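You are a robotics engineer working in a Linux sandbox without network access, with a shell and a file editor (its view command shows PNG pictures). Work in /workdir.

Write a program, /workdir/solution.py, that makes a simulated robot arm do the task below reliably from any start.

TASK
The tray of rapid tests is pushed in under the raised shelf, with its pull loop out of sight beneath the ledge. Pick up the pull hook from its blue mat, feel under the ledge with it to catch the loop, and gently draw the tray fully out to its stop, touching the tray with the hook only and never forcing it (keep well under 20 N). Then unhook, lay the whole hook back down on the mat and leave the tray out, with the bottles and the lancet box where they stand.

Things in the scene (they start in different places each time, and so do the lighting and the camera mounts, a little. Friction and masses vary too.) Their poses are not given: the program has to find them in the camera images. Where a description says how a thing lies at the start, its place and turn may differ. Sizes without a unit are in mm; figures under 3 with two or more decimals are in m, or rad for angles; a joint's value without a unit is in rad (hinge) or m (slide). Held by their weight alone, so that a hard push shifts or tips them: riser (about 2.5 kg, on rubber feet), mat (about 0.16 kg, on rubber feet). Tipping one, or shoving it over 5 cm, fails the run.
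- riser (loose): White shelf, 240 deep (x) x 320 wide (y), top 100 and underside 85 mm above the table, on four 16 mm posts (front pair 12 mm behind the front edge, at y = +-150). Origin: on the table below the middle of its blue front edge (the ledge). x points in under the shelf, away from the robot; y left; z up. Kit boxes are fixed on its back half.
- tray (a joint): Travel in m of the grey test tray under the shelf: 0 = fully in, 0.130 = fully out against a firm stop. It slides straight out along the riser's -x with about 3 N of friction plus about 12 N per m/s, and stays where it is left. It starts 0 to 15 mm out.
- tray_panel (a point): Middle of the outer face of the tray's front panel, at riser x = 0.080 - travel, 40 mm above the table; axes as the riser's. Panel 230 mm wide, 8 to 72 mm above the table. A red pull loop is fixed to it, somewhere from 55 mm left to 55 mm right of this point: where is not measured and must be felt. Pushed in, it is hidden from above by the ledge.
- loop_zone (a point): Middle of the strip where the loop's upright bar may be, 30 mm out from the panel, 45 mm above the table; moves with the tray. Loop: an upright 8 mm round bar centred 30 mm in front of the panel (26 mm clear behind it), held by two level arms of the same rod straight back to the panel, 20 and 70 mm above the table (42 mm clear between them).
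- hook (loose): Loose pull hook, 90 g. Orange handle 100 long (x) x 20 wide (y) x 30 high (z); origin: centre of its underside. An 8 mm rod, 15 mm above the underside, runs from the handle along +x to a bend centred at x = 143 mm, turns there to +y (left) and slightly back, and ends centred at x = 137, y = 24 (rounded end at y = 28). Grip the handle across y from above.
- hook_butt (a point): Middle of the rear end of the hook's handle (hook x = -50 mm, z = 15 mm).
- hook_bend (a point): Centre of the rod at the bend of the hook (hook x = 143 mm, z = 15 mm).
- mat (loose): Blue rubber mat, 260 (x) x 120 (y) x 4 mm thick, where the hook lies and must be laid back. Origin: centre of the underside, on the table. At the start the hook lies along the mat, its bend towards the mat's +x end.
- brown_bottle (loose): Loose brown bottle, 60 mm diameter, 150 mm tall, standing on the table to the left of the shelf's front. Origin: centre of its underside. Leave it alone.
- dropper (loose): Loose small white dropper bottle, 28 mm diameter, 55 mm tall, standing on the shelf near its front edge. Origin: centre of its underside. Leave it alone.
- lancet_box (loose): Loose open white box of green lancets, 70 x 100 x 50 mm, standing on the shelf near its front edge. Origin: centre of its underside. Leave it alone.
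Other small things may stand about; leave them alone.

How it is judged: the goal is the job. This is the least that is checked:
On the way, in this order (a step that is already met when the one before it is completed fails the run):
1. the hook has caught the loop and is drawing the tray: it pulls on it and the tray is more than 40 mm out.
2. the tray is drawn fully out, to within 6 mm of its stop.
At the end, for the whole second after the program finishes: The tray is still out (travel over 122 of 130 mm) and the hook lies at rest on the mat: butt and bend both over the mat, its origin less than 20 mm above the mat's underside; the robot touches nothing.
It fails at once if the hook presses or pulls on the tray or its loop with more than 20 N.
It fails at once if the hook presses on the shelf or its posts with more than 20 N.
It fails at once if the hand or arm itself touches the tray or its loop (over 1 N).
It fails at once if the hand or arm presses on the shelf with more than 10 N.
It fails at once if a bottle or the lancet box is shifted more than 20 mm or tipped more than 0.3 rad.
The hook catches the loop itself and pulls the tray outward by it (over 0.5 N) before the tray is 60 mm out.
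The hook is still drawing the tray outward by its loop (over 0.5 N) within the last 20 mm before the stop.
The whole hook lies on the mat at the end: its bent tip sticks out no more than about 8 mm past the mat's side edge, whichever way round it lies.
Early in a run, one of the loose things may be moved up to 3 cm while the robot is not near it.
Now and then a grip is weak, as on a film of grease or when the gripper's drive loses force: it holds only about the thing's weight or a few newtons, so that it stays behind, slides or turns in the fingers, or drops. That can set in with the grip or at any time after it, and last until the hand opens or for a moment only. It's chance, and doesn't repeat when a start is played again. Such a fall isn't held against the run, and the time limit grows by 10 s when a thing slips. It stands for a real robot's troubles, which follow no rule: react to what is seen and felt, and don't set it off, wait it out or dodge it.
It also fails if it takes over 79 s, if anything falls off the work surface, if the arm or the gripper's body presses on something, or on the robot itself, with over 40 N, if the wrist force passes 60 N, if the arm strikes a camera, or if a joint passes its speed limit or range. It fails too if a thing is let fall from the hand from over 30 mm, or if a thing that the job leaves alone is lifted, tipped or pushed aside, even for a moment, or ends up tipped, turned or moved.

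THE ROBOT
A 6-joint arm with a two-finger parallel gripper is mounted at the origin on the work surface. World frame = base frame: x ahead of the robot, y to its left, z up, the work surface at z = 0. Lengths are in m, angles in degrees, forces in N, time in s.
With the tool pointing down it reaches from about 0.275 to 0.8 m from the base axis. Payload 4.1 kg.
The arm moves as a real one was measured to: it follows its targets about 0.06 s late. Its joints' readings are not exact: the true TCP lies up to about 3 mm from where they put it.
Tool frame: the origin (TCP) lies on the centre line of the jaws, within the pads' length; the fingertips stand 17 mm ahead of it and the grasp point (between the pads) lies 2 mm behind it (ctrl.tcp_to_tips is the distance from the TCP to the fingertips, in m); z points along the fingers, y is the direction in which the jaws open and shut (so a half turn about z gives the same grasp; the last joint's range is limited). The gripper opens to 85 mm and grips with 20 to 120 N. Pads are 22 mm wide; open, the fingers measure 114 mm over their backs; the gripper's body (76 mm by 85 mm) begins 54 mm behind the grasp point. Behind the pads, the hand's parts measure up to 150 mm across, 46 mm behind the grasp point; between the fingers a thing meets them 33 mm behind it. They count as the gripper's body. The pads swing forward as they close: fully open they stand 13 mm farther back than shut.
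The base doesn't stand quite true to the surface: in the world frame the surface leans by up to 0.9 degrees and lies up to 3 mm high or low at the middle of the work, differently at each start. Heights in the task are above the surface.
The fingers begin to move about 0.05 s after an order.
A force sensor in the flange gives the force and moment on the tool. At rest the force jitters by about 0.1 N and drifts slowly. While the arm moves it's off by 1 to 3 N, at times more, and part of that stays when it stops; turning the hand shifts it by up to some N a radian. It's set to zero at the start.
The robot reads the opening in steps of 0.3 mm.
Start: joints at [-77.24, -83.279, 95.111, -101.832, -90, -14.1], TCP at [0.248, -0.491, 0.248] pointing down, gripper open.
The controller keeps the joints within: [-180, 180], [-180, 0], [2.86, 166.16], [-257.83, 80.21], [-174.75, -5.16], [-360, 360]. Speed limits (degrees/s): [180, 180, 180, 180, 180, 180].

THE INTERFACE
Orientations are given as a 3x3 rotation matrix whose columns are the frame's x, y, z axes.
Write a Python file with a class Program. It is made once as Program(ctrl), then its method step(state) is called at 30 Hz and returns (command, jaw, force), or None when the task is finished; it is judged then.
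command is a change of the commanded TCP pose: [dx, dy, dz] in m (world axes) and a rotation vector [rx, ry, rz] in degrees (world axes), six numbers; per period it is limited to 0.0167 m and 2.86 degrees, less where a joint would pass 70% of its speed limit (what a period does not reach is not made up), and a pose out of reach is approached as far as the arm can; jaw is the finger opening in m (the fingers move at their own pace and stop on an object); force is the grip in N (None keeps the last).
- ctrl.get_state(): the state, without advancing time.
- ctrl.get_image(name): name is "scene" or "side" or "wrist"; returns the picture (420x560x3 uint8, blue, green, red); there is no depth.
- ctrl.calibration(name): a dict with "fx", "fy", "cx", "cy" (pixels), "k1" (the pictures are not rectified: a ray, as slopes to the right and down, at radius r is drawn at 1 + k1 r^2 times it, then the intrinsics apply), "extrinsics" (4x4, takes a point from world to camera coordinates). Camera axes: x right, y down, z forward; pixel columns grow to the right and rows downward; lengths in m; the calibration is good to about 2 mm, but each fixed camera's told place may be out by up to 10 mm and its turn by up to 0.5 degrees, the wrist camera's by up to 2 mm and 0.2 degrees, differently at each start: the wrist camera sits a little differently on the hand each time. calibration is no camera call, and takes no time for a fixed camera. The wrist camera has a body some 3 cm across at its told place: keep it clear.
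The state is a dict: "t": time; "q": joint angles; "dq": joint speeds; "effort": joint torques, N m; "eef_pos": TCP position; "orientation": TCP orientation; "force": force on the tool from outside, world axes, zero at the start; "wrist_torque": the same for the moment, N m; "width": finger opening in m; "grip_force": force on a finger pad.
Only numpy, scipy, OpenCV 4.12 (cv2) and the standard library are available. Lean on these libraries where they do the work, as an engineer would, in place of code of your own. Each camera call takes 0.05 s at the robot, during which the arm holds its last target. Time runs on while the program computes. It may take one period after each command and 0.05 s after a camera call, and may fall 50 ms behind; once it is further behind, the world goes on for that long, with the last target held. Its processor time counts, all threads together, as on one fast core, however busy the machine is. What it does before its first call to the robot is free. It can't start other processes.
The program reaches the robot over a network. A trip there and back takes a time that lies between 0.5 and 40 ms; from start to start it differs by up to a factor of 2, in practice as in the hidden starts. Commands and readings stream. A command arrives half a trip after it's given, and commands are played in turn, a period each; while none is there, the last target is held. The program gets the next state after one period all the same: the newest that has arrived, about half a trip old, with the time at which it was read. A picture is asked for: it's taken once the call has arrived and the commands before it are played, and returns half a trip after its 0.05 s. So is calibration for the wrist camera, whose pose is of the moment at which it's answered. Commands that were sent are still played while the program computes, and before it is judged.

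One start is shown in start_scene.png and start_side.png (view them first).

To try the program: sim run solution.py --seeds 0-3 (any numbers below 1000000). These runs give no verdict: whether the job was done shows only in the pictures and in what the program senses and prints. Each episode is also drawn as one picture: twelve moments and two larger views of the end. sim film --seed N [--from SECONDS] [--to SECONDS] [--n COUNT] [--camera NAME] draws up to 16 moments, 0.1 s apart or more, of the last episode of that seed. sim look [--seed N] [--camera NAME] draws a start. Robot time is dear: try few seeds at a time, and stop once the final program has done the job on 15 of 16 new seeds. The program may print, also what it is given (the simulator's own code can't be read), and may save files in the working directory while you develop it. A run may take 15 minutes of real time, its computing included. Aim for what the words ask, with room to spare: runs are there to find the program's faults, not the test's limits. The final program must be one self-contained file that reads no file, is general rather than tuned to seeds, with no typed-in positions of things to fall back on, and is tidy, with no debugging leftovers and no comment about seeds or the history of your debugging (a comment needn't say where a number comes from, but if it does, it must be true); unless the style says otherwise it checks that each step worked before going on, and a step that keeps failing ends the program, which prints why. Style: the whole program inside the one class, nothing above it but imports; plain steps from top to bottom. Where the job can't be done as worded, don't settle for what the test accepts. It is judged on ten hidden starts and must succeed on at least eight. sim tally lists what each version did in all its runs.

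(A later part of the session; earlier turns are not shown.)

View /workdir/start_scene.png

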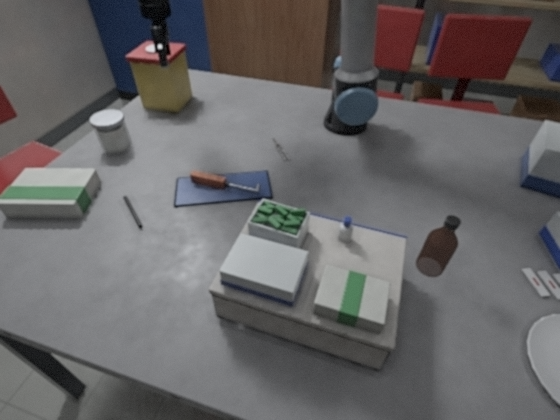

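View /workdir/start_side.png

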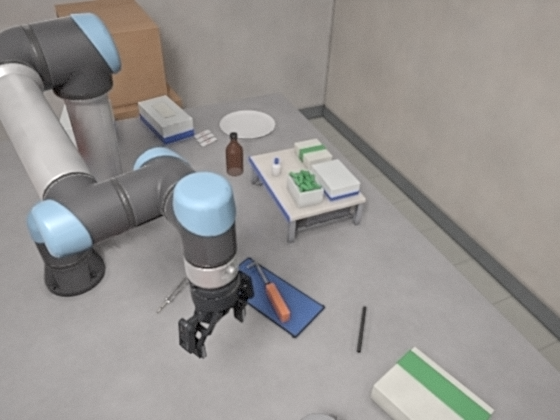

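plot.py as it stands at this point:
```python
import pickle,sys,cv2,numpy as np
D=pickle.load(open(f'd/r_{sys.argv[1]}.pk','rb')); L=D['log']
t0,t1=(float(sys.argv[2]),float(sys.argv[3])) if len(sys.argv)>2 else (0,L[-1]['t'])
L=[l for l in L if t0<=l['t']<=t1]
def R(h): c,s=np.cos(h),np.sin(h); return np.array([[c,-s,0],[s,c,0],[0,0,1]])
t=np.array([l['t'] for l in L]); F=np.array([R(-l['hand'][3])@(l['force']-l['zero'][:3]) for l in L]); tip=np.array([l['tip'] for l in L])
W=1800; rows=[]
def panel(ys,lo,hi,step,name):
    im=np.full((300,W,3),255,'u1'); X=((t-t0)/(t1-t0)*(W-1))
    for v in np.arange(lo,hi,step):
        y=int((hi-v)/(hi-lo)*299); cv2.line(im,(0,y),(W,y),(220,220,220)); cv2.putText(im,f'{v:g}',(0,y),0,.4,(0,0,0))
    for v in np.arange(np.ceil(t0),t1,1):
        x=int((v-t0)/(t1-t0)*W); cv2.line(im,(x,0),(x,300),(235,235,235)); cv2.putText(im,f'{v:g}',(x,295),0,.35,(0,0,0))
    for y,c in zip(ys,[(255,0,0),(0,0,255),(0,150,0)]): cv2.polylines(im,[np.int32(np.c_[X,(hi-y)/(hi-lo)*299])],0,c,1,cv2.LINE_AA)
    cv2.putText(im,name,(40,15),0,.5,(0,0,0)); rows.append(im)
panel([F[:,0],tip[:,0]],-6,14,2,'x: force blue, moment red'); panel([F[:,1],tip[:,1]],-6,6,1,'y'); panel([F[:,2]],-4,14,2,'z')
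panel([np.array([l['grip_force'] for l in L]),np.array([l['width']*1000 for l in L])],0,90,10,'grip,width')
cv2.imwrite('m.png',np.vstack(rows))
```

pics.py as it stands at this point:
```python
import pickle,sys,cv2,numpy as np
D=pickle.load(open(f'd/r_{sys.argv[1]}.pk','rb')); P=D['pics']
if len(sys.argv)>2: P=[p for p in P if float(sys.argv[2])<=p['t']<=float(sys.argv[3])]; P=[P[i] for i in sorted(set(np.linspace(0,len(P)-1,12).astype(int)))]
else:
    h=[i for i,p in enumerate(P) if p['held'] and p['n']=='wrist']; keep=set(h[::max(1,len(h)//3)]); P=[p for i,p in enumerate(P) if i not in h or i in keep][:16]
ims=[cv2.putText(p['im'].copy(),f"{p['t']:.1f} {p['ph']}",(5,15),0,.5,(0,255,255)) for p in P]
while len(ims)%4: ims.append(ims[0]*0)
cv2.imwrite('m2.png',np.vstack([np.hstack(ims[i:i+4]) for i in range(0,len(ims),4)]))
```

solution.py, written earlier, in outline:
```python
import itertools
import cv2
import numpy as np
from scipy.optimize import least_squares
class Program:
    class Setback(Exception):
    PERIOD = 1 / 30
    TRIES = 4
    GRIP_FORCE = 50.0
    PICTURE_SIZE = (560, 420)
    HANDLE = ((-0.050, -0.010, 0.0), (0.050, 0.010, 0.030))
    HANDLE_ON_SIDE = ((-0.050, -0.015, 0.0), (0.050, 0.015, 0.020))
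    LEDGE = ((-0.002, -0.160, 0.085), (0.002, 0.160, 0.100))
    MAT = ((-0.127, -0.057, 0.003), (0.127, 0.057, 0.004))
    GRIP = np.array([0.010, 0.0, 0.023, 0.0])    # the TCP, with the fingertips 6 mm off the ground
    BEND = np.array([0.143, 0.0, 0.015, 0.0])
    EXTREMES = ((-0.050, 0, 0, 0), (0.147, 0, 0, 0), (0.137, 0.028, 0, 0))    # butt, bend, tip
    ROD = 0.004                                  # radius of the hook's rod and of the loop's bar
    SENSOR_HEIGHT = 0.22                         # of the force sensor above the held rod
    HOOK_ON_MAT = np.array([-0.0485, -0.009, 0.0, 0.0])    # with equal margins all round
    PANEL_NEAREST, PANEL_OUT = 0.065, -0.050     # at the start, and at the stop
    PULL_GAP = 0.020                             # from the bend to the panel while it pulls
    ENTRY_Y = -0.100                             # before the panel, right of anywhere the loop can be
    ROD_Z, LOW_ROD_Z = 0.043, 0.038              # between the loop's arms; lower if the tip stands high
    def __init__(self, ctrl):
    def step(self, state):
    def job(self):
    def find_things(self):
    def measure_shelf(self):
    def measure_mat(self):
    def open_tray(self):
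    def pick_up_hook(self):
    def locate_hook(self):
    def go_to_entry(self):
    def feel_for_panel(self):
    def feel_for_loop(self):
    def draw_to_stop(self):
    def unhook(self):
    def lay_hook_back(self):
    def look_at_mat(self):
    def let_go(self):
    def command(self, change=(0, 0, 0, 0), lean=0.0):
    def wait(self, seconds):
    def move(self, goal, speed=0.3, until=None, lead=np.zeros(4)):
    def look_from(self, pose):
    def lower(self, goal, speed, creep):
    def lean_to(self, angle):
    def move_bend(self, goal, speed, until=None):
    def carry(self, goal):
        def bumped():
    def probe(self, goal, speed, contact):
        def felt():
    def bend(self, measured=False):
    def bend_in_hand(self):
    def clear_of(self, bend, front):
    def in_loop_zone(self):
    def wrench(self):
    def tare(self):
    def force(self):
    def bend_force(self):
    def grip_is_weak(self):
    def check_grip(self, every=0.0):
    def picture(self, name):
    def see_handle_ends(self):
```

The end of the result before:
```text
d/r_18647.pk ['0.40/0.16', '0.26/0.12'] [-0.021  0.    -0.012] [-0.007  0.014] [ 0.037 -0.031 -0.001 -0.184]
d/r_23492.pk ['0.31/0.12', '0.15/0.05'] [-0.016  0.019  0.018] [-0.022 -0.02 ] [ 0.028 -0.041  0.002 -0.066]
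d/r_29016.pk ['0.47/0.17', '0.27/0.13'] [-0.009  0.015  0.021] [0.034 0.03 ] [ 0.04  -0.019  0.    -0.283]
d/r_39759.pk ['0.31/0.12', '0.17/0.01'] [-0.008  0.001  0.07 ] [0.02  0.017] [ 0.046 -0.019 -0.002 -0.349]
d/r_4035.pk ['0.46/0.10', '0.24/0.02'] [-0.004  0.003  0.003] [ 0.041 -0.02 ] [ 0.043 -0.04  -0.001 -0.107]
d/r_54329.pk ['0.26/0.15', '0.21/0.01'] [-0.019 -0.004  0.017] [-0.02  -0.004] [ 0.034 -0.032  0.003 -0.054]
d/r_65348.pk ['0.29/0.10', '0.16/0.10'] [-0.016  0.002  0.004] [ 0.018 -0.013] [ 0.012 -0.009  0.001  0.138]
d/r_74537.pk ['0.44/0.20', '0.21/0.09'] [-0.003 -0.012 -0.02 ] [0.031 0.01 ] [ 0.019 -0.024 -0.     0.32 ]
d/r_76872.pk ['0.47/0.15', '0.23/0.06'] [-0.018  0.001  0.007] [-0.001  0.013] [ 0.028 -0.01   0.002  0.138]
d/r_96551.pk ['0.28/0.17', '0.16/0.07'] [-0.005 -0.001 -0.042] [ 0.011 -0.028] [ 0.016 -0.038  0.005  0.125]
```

```bash
cd /workdir; cat solution.py devtail.py > dev.py; cat >> dev.py <<'E'
INJECT={'96551':[('feel_for_loop',3,.03,.15)],'76872':[('feel_for_panel',4,.03,.15)],'65348':[('draw_to_stop',6.3,.0200,3)],'74537':[('go_to_entry',1.5,.0200,3),('carry',1.5,.0200,3)]}
E
sim run dev.py --seeds 2,9,10,11 | grep -v drawn
```

```text
seed 2: ran (59.63 s, 0.09 s of it while the program computed)
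  peaks (forces smoothed over 0.04 s; joint_speed as a share of its limit): {'wrist_N': 14.89, 'joint_speed': 0.55}
  printed:
       grip rows [144 382]
       inject 12.8 go_to_entry 0.02
       ends moved [-19 -66] open_tray/go_to_entry/carry
    13.2 s, open_tray: the hook has slipped in the fingers
       grip rows [142 387]
       inject 50.8 carry 0.02
    Done: the tray is out and the hook lies on the mat.
    hings@0 shelf@0 t_mat@4 _hook@6 entry@11 tare@13 lower@13 et_go@14 _hook@15 entry@20 panel@23 _loop@30 _stop@38 nhook@46 carry@49 et_go@54 t_mat@57 @58
    tag 74537 shelf [ 0.6038  0.0436 -0.0002 -0.3793] mat [ 0.4941 -0.2867 -0.0068  2.2713] hook on mat [ 0.0504  0.0094  0.004  -3.1499]
    panel touch x 0.0728 stop -0.0497 loop 0.0249 | N: panel 3.6 bar 2.0 drag 3.4 peak 8.0 side 0.5 ends [-19 -66] [4 2]
seed 9: ran (68.87 s, 0.1 s of it while the program computed)
  peaks (forces smoothed over 0.04 s; joint_speed as a share of its limit): {'wrist_N': 16.42, 'joint_speed': 0.47}
  printed:
       grip rows [143 389]
       ends moved [-2 -7] open_tray/go_to_entry/carry
    12.7 s, open_tray: the hook has slipped in the fingers
       grip rows [142 388]
       inject 24.6 feel_for_panel 0.03
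    25.0 s, open_tray: the hook has dropped
       grip rows [142 387]
       ends moved [ -7 -37] open_tray/pick_up_hook
    30.6 s, open_tray: the hook has slipped in the fingers
       grip rows [142 386]
    Done: the tray is out and the hook lies on the mat.
    hings@0 shelf@0 t_mat@3 _hook@5 entry@10 tare@13 lower@13 et_go@15 _hook@16 entry@20 panel@21 tare@25 et_go@25 _hook@26 tare@31 lower@31 et_go@31 _hook@32 _tray@36 panel@37 _loop@39 _stop@49 nhook@57 carry@60 et_go@64 t_mat@66 @67
    tag 76872 shelf [ 0.5817  0.1377 -0.0015 -0.012 ] mat [ 0.4986 -0.2394 -0.0044  2.1636] hook on mat [ 0.0495  0.0097  0.004  -3.1412]
    panel touch x 0.0703 stop -0.0497 loop 0.0473 | N: panel 3.5 bar 3.3 drag 3.8 peak 8.6 side 1.3 ends [ -7 -37] [0 1]
seed 10: ran (57.73 s, 0.13 s of it while the program computed)
  peaks (forces smoothed over 0.04 s; joint_speed as a share of its limit): {'wrist_N': 7.77, 'joint_speed': 0.57}
  printed:
       grip rows [142 393]
       inject 29.2 draw_to_stop 0.02
       ends moved [15  4] open_tray/draw_to_stop/probe
    30.6 s, open_tray: the hook has slipped in the fingers
       grip rows [139 397]
    Done: the tray is out and the hook lies on the mat.
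    hings@0 shelf@0 t_mat@3 _hook@4 entry@10 panel@12 _loop@19 _stop@23 tare@31 lower@31 et_go@33 _hook@34 _tray@38 panel@38 _loop@41 _stop@42 nhook@46 carry@49 et_go@52 t_mat@55 @56
    tag 65348 shelf [ 0.5899 -0.039  -0.001  -0.3074] mat [ 0.436  -0.331  -0.0042  2.4236] hook on mat [ 0.0513  0.014   0.004  -3.1353]
    panel touch x 0.0739 stop -0.0482 loop -0.0360 | N: panel 3.2 bar 3.4 drag 3.1 peak 8.3 side 0.9 ends [-2 -1] [15  4]
seed 11: ran (60.43 s, 0.08 s of it while the program computed)
  peaks (forces smoothed over 0.04 s; joint_speed as a share of its limit): {'wrist_N': 13.16, 'joint_speed': 0.49}
  printed:
       grip rows [148 384]
       inject 24.6 feel_for_loop 0.03
       ends moved [116 -43] open_tray/feel_for_loop/probe
    24.9 s, open_tray: the hook has slipped in the fingers
       grip rows [142 385]
    Done: the tray is out and the hook lies on the mat.
    hings@0 shelf@0 t_mat@4 _hook@6 entry@11 panel@14 _loop@22 tare@25 et_go@25 _hook@26 _tray@31 panel@31 _loop@33 _stop@39 nhook@48 carry@51 et_go@55 t_mat@58 @59
    tag 96551 shelf [ 0.5665  0.1411 -0.0054 -0.035 ] mat [ 0.4471 -0.3128 -0.0051  2.2555] hook on mat [ 0.0489  0.01    0.004  -3.1432]
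    panel touch x 0.0803 stop -0.0493 loop 0.0484 | N: panel 3.3 bar 3.4 drag 3.4 peak 8.1 side 1.1 ends [ -9 -43] [116   1]
4 run
```

```bash
cd /workdir; python3 - <<'E'
import pickle,glob,numpy as np,cv2
from solution import Program
P=Program.__new__(Program); r=[]
D=pickle.load(open('d/r_76872.pk','rb'))
print([(round(l['t'],1),round(l['grip_force'])) for l in D['log'] if (10<l['t']<12.8 or 29.7<l['t']<30.7) and l['grip_force']<40])
for f in sorted(glob.glob('d/r_*')):
    D=pickle.load(open(f,'rb')); p=[p for p in D['pics'] if p['n']=='wrist' and 'shelf' in p['ph']][-1]
    v=P.top_view(p['im'],p['k'],D['shelf'],np.arange(-.1,.1,.001),np.arange(.35,.1,-.001),0.)
    for y in (50,100,150): cv2.line(v,(0,y),(200,y),(0,255,0))
    cv2.line(v,(100,0),(100,250),(0,255,0)); r.append(v)
cv2.imwrite('m.png',np.hstack(r))
E
cat solution.py devtail.py > dev.py; cat >> dev.py <<'E'
INJECT={'96551':[('draw_to_stop',1.9,.03,.15)],'18647':[('draw_to_stop',1.9,.03,.15)]}
E
sim run dev.py --seeds 7,11 | grep -v drawn
```

View /workdir/m.png

```text
[(10.7, 16), (10.7, 10), (10.7, 8), (10.8, 8), (29.7, 2), (29.8, 2), (29.9, 2), (29.9, 2), (29.9, 2), (30.0, 2), (30.0, 2), (30.0, 2), (30.1, 2), (30.1, 2), (30.1, 2), (30.2, 2), (30.2, 2), (30.2, 2), (30.3, 2), (30.3, 2), (30.3, 2), (30.4, 2), (30.4, 2), (30.4, 2), (30.5, 2), (30.5, 39)]
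seed 7: ran (49.18 s, 0.07 s of it while the program computed)
  peaks (forces smoothed over 0.04 s; joint_speed as a share of its limit): {'wrist_N': 15.22, 'joint_speed': 0.53}
  printed:
       grip rows [149 389]
       inject 30.1 draw_to_stop 0.03
       ends moved [ -2 -29] open_tray/draw_to_stop/probe
    30.4 s, open_tray: the hook has slipped in the fingers
    36.6 s, open_tray: cannot find the hook
    41.9 s, open_tray: cannot find the hook
    47.2 s, open_tray: cannot find the hook
    Giving up: open_tray failed 4 times.
    hings@0 shelf@0 t_mat@3 _hook@5 entry@10 panel@12 _loop@19 _stop@28 tare@30 et_go@31 _hook@32 et_go@37 _hook@37 et_go@42 _hook@42 et_go@47 @48
    tag 18647 shelf [ 0.6295 -0.0159  0.001   0.0421] mat [ 0.4801 -0.188  -0.0038  2.1812] hook on mat [ 0.1114 -0.1476  0.0032 -2.0562]
    panel touch x 0.0782 stop 0.0614 loop 0.0437 | N: panel 3.3 bar 3.1 drag 0.1 peak 4.2 side 0.5 ends [-12 -29] [0 2]
seed 11: ran (72.95 s, 0.11 s of it while the program computed)
  peaks (forces smoothed over 0.04 s; joint_speed as a share of its limit): {'wrist_N': 12.48, 'joint_speed': 0.49}
  printed:
       grip rows [148 384]
       inject 32.9 draw_to_stop 0.03
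       ends moved [ -2 -28] open_tray/draw_to_stop/probe
    33.1 s, open_tray: the hook has slipped in the fingers
       grip rows [143 369]
    Done: the tray is out and the hook lies on the mat.
    hings@0 shelf@0 t_mat@4 _hook@6 entry@11 panel@14 _loop@22 _stop@31 tare@33 et_go@33 _hook@34 entry@39 panel@42 _loop@48 _stop@51 nhook@59 carry@63 et_go@67 t_mat@70 @71
    tag 96551 shelf [ 0.5665  0.1411 -0.0054 -0.035 ] mat [ 0.4471 -0.3128 -0.0051  2.2559] hook on mat [ 0.0494  0.01    0.004  -3.1532]
    panel touch x 0.0803 stop -0.0477 loop 0.0482 | N: panel 3.3 bar 3.8 drag 2.8 peak 7.7 side 3.1 ends [ -9 -28] [2 0]
2 run
```

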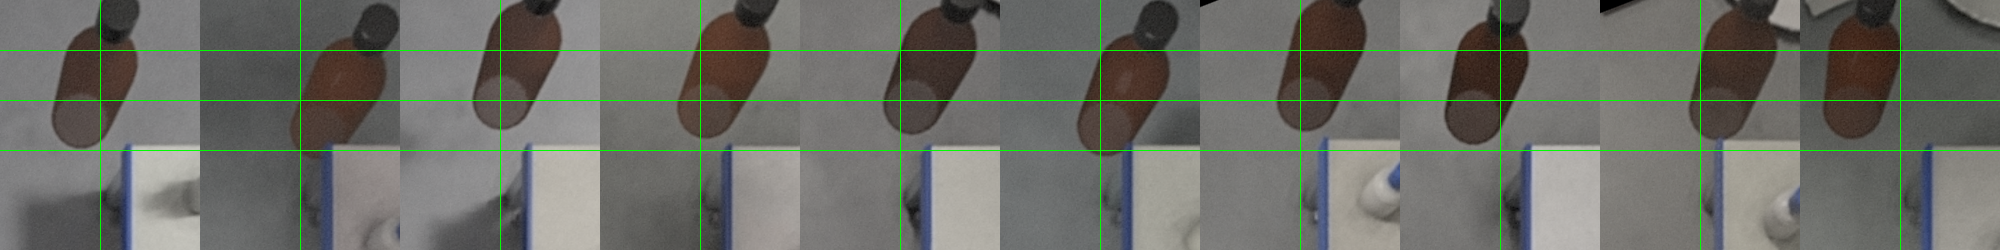

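```bash
cd /workdir; python3 plot.py 96551 40 64; python3 pics.py 18647 30 48; sim film --seed 11 --from 46 --to 55 --n 4 --camera scene; python3 - <<'E'
import pickle,cv2,numpy as np,glob,os
D=pickle.load(open('d/r_96551.pk','rb')); a,b=D['pics'][0]['im'],D['pics'][-1]['im']
f=cv2.imread(max(glob.glob('pics/part*'),key=os.path.getmtime)); t=np.hstack([a,b,np.clip(cv2.absdiff(a,b)*3.,0,255).astype('u1')])
cv2.imwrite('m3.png',np.vstack([t,cv2.resize(f,(1680,f.shape[0]*1680//f.shape[1]))]))
E
```

View /workdir/m.png

View /workdir/m2.png

View /workdir/m3.png

```text
picture: /workdir/pics/part_2_11.png
```

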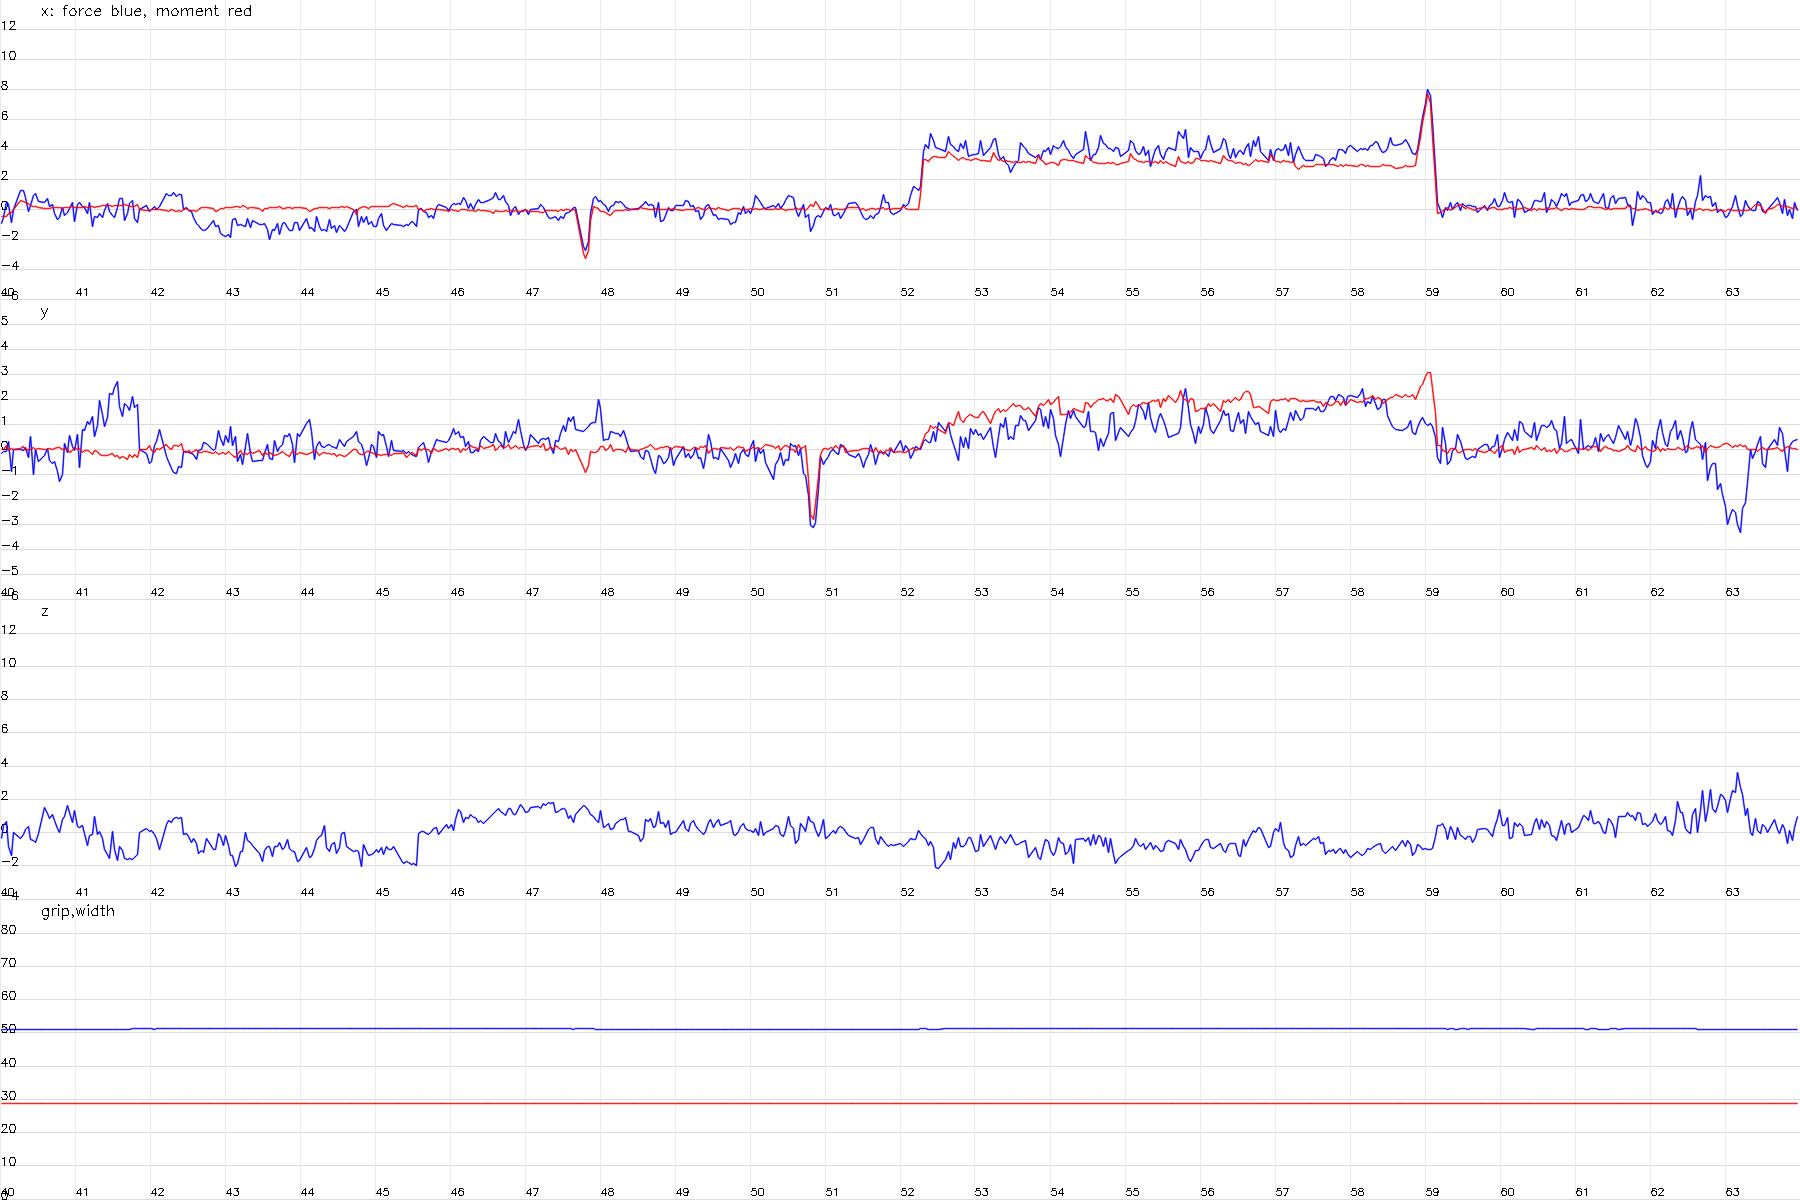

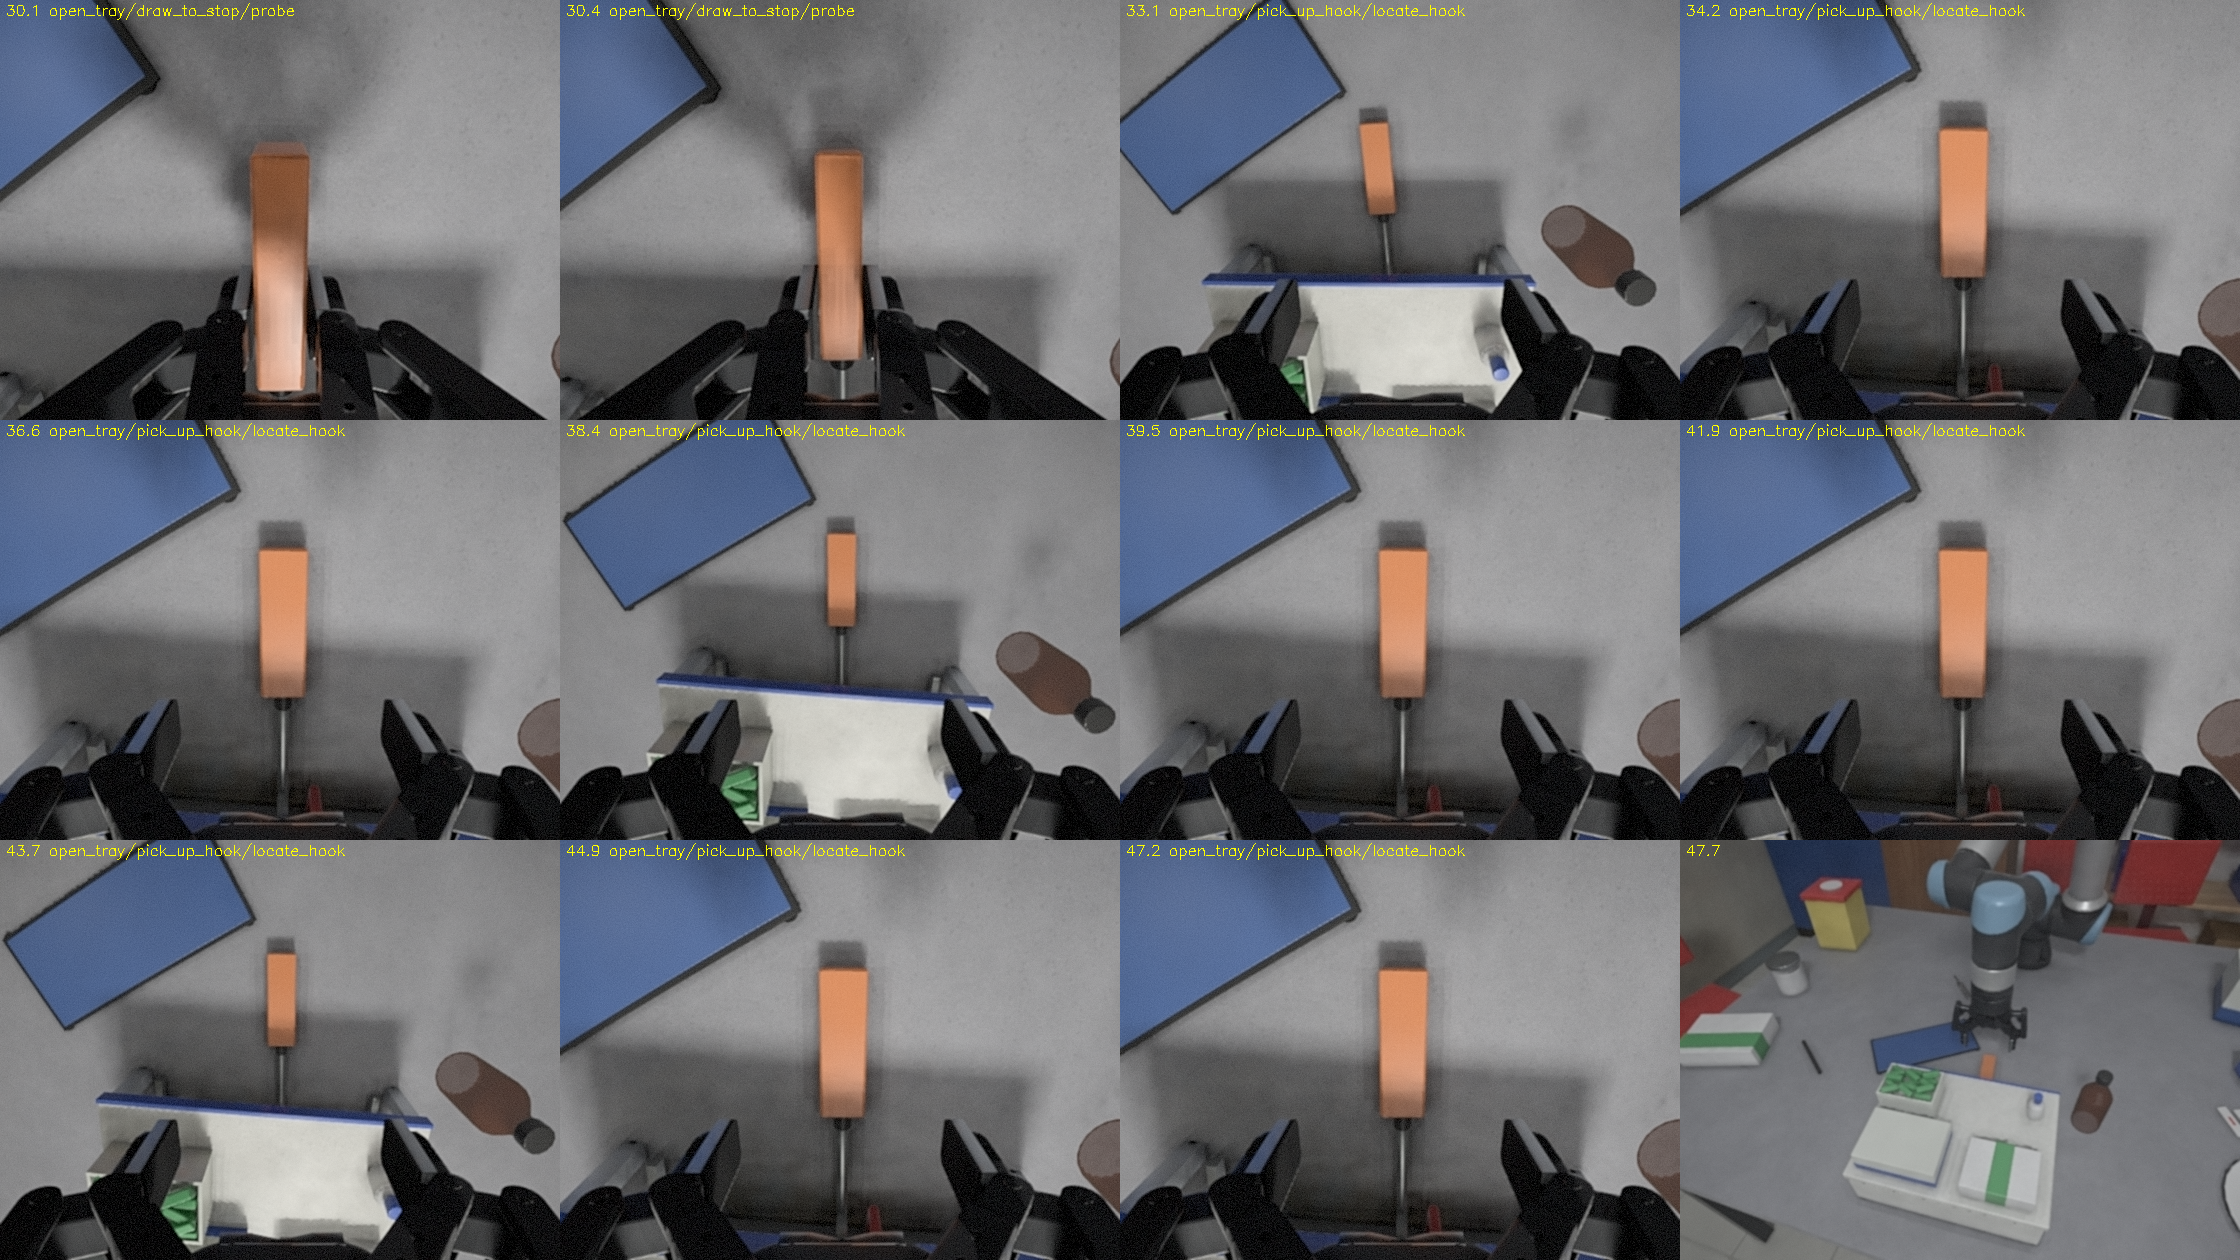

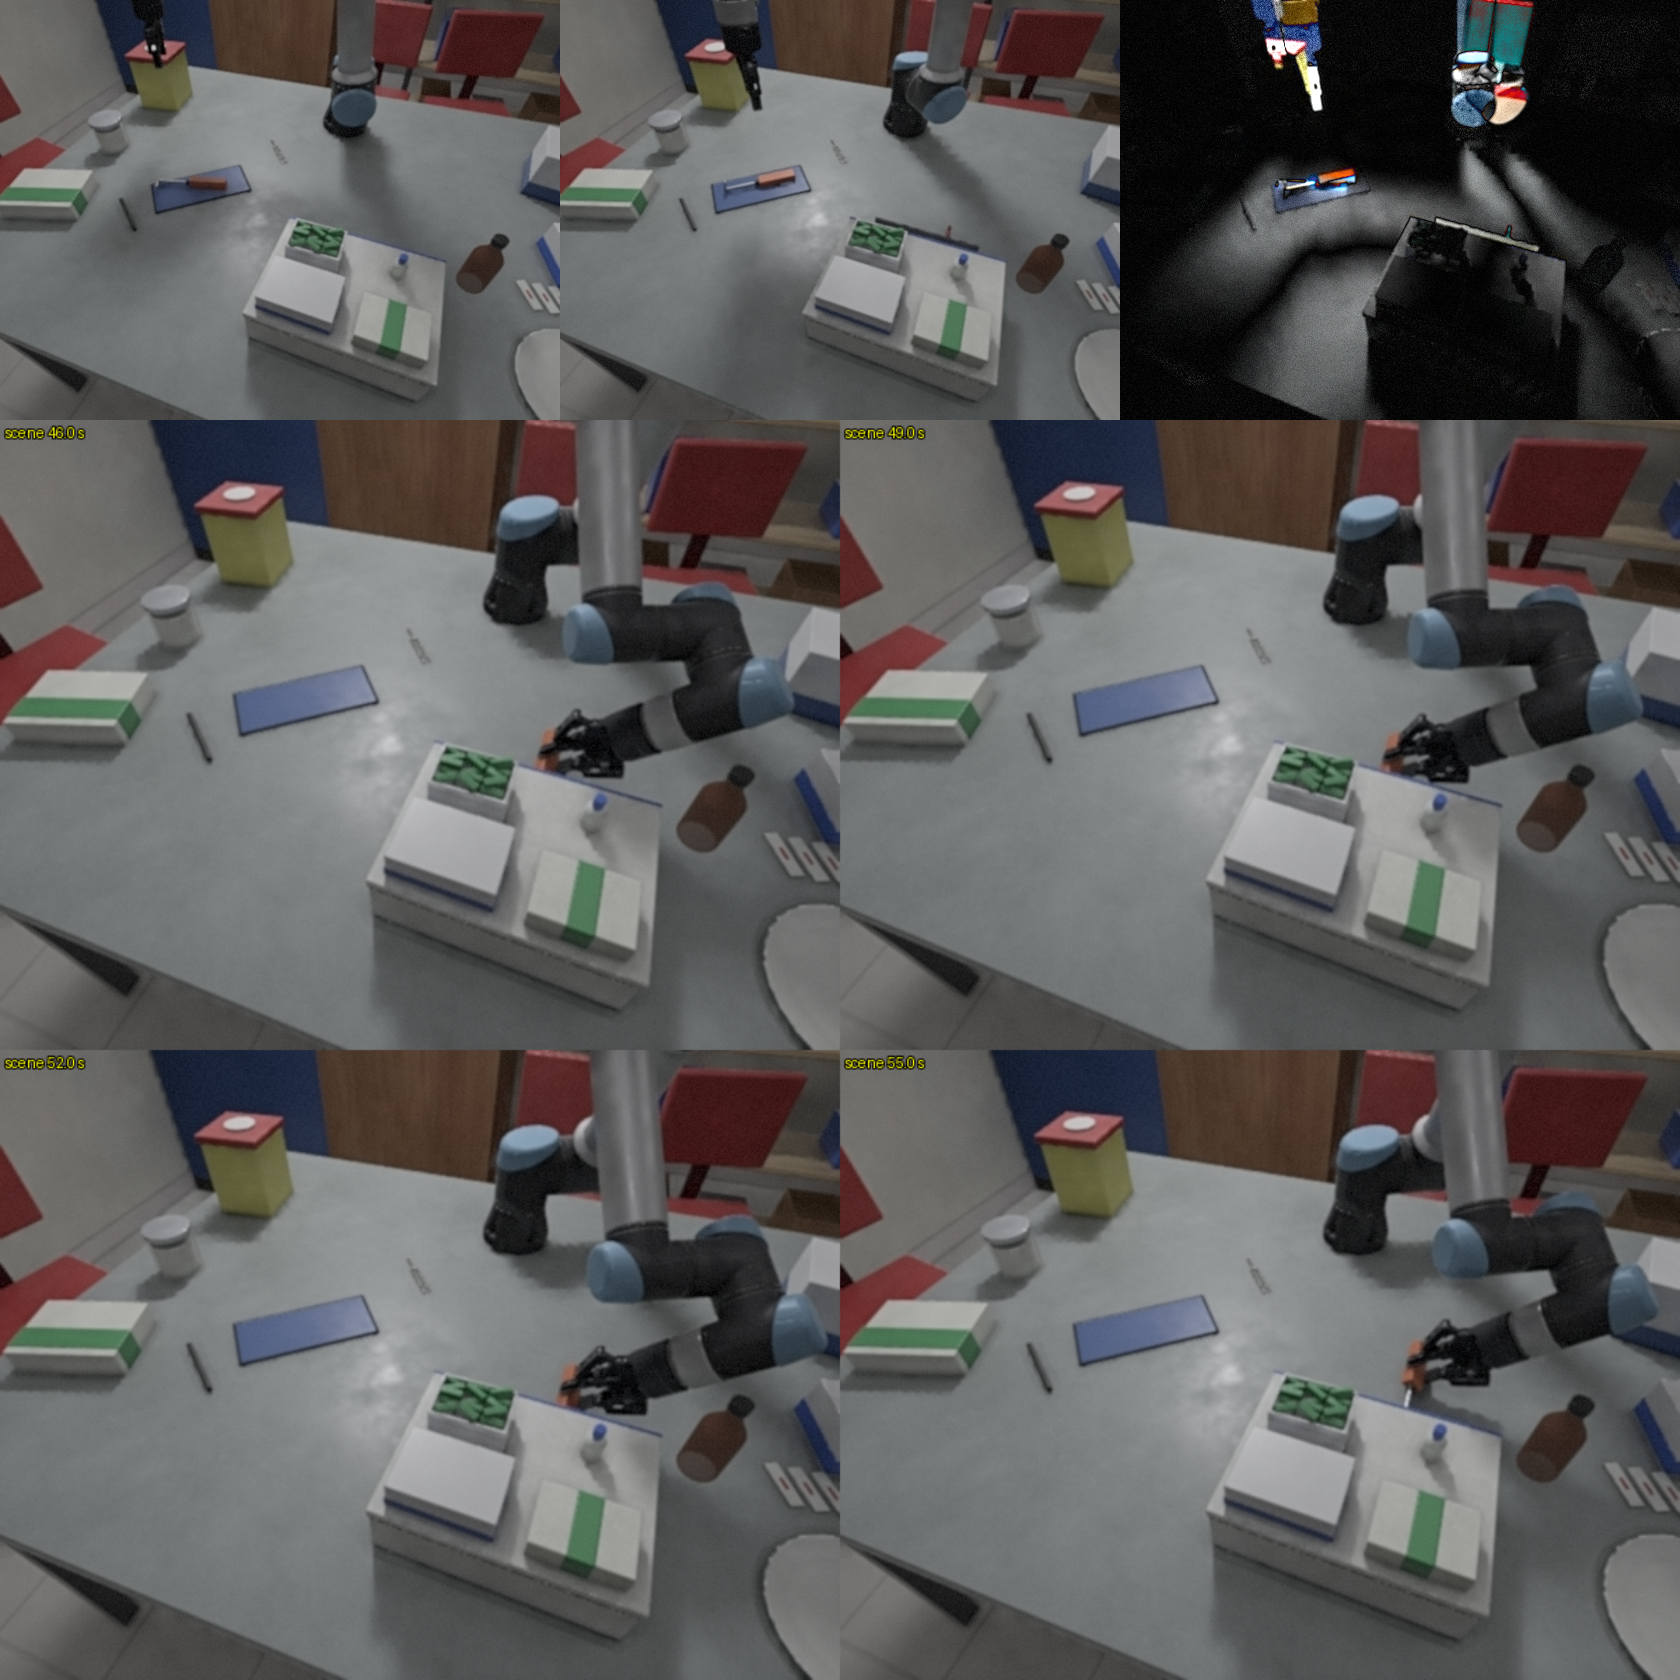

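```bash
cd /workdir; python3 - <<'E'
import pickle,cv2,numpy as np
from solution import Program
P=Program.__new__(Program); r=[]
for t,i in (('18647',3),('23492',0),('39759',1),('96551',1)):
    D=pickle.load(open(f'd/r_{t}.pk','rb')); p=[p for p in D['pics'] if 'locate' in p['ph']][i]; b=P.blueness(p['im'])
    r.append(np.vstack([p['im'][:,130:430],np.dstack([(b<-.05)*255,(b<-.08)*255,(b<-.11)*255]).astype('u1')[:,130:430]]))
cv2.imwrite('m.png',cv2.resize(np.hstack(r),None,fx=1.5,fy=1.5))
E
```

View /workdir/m.png

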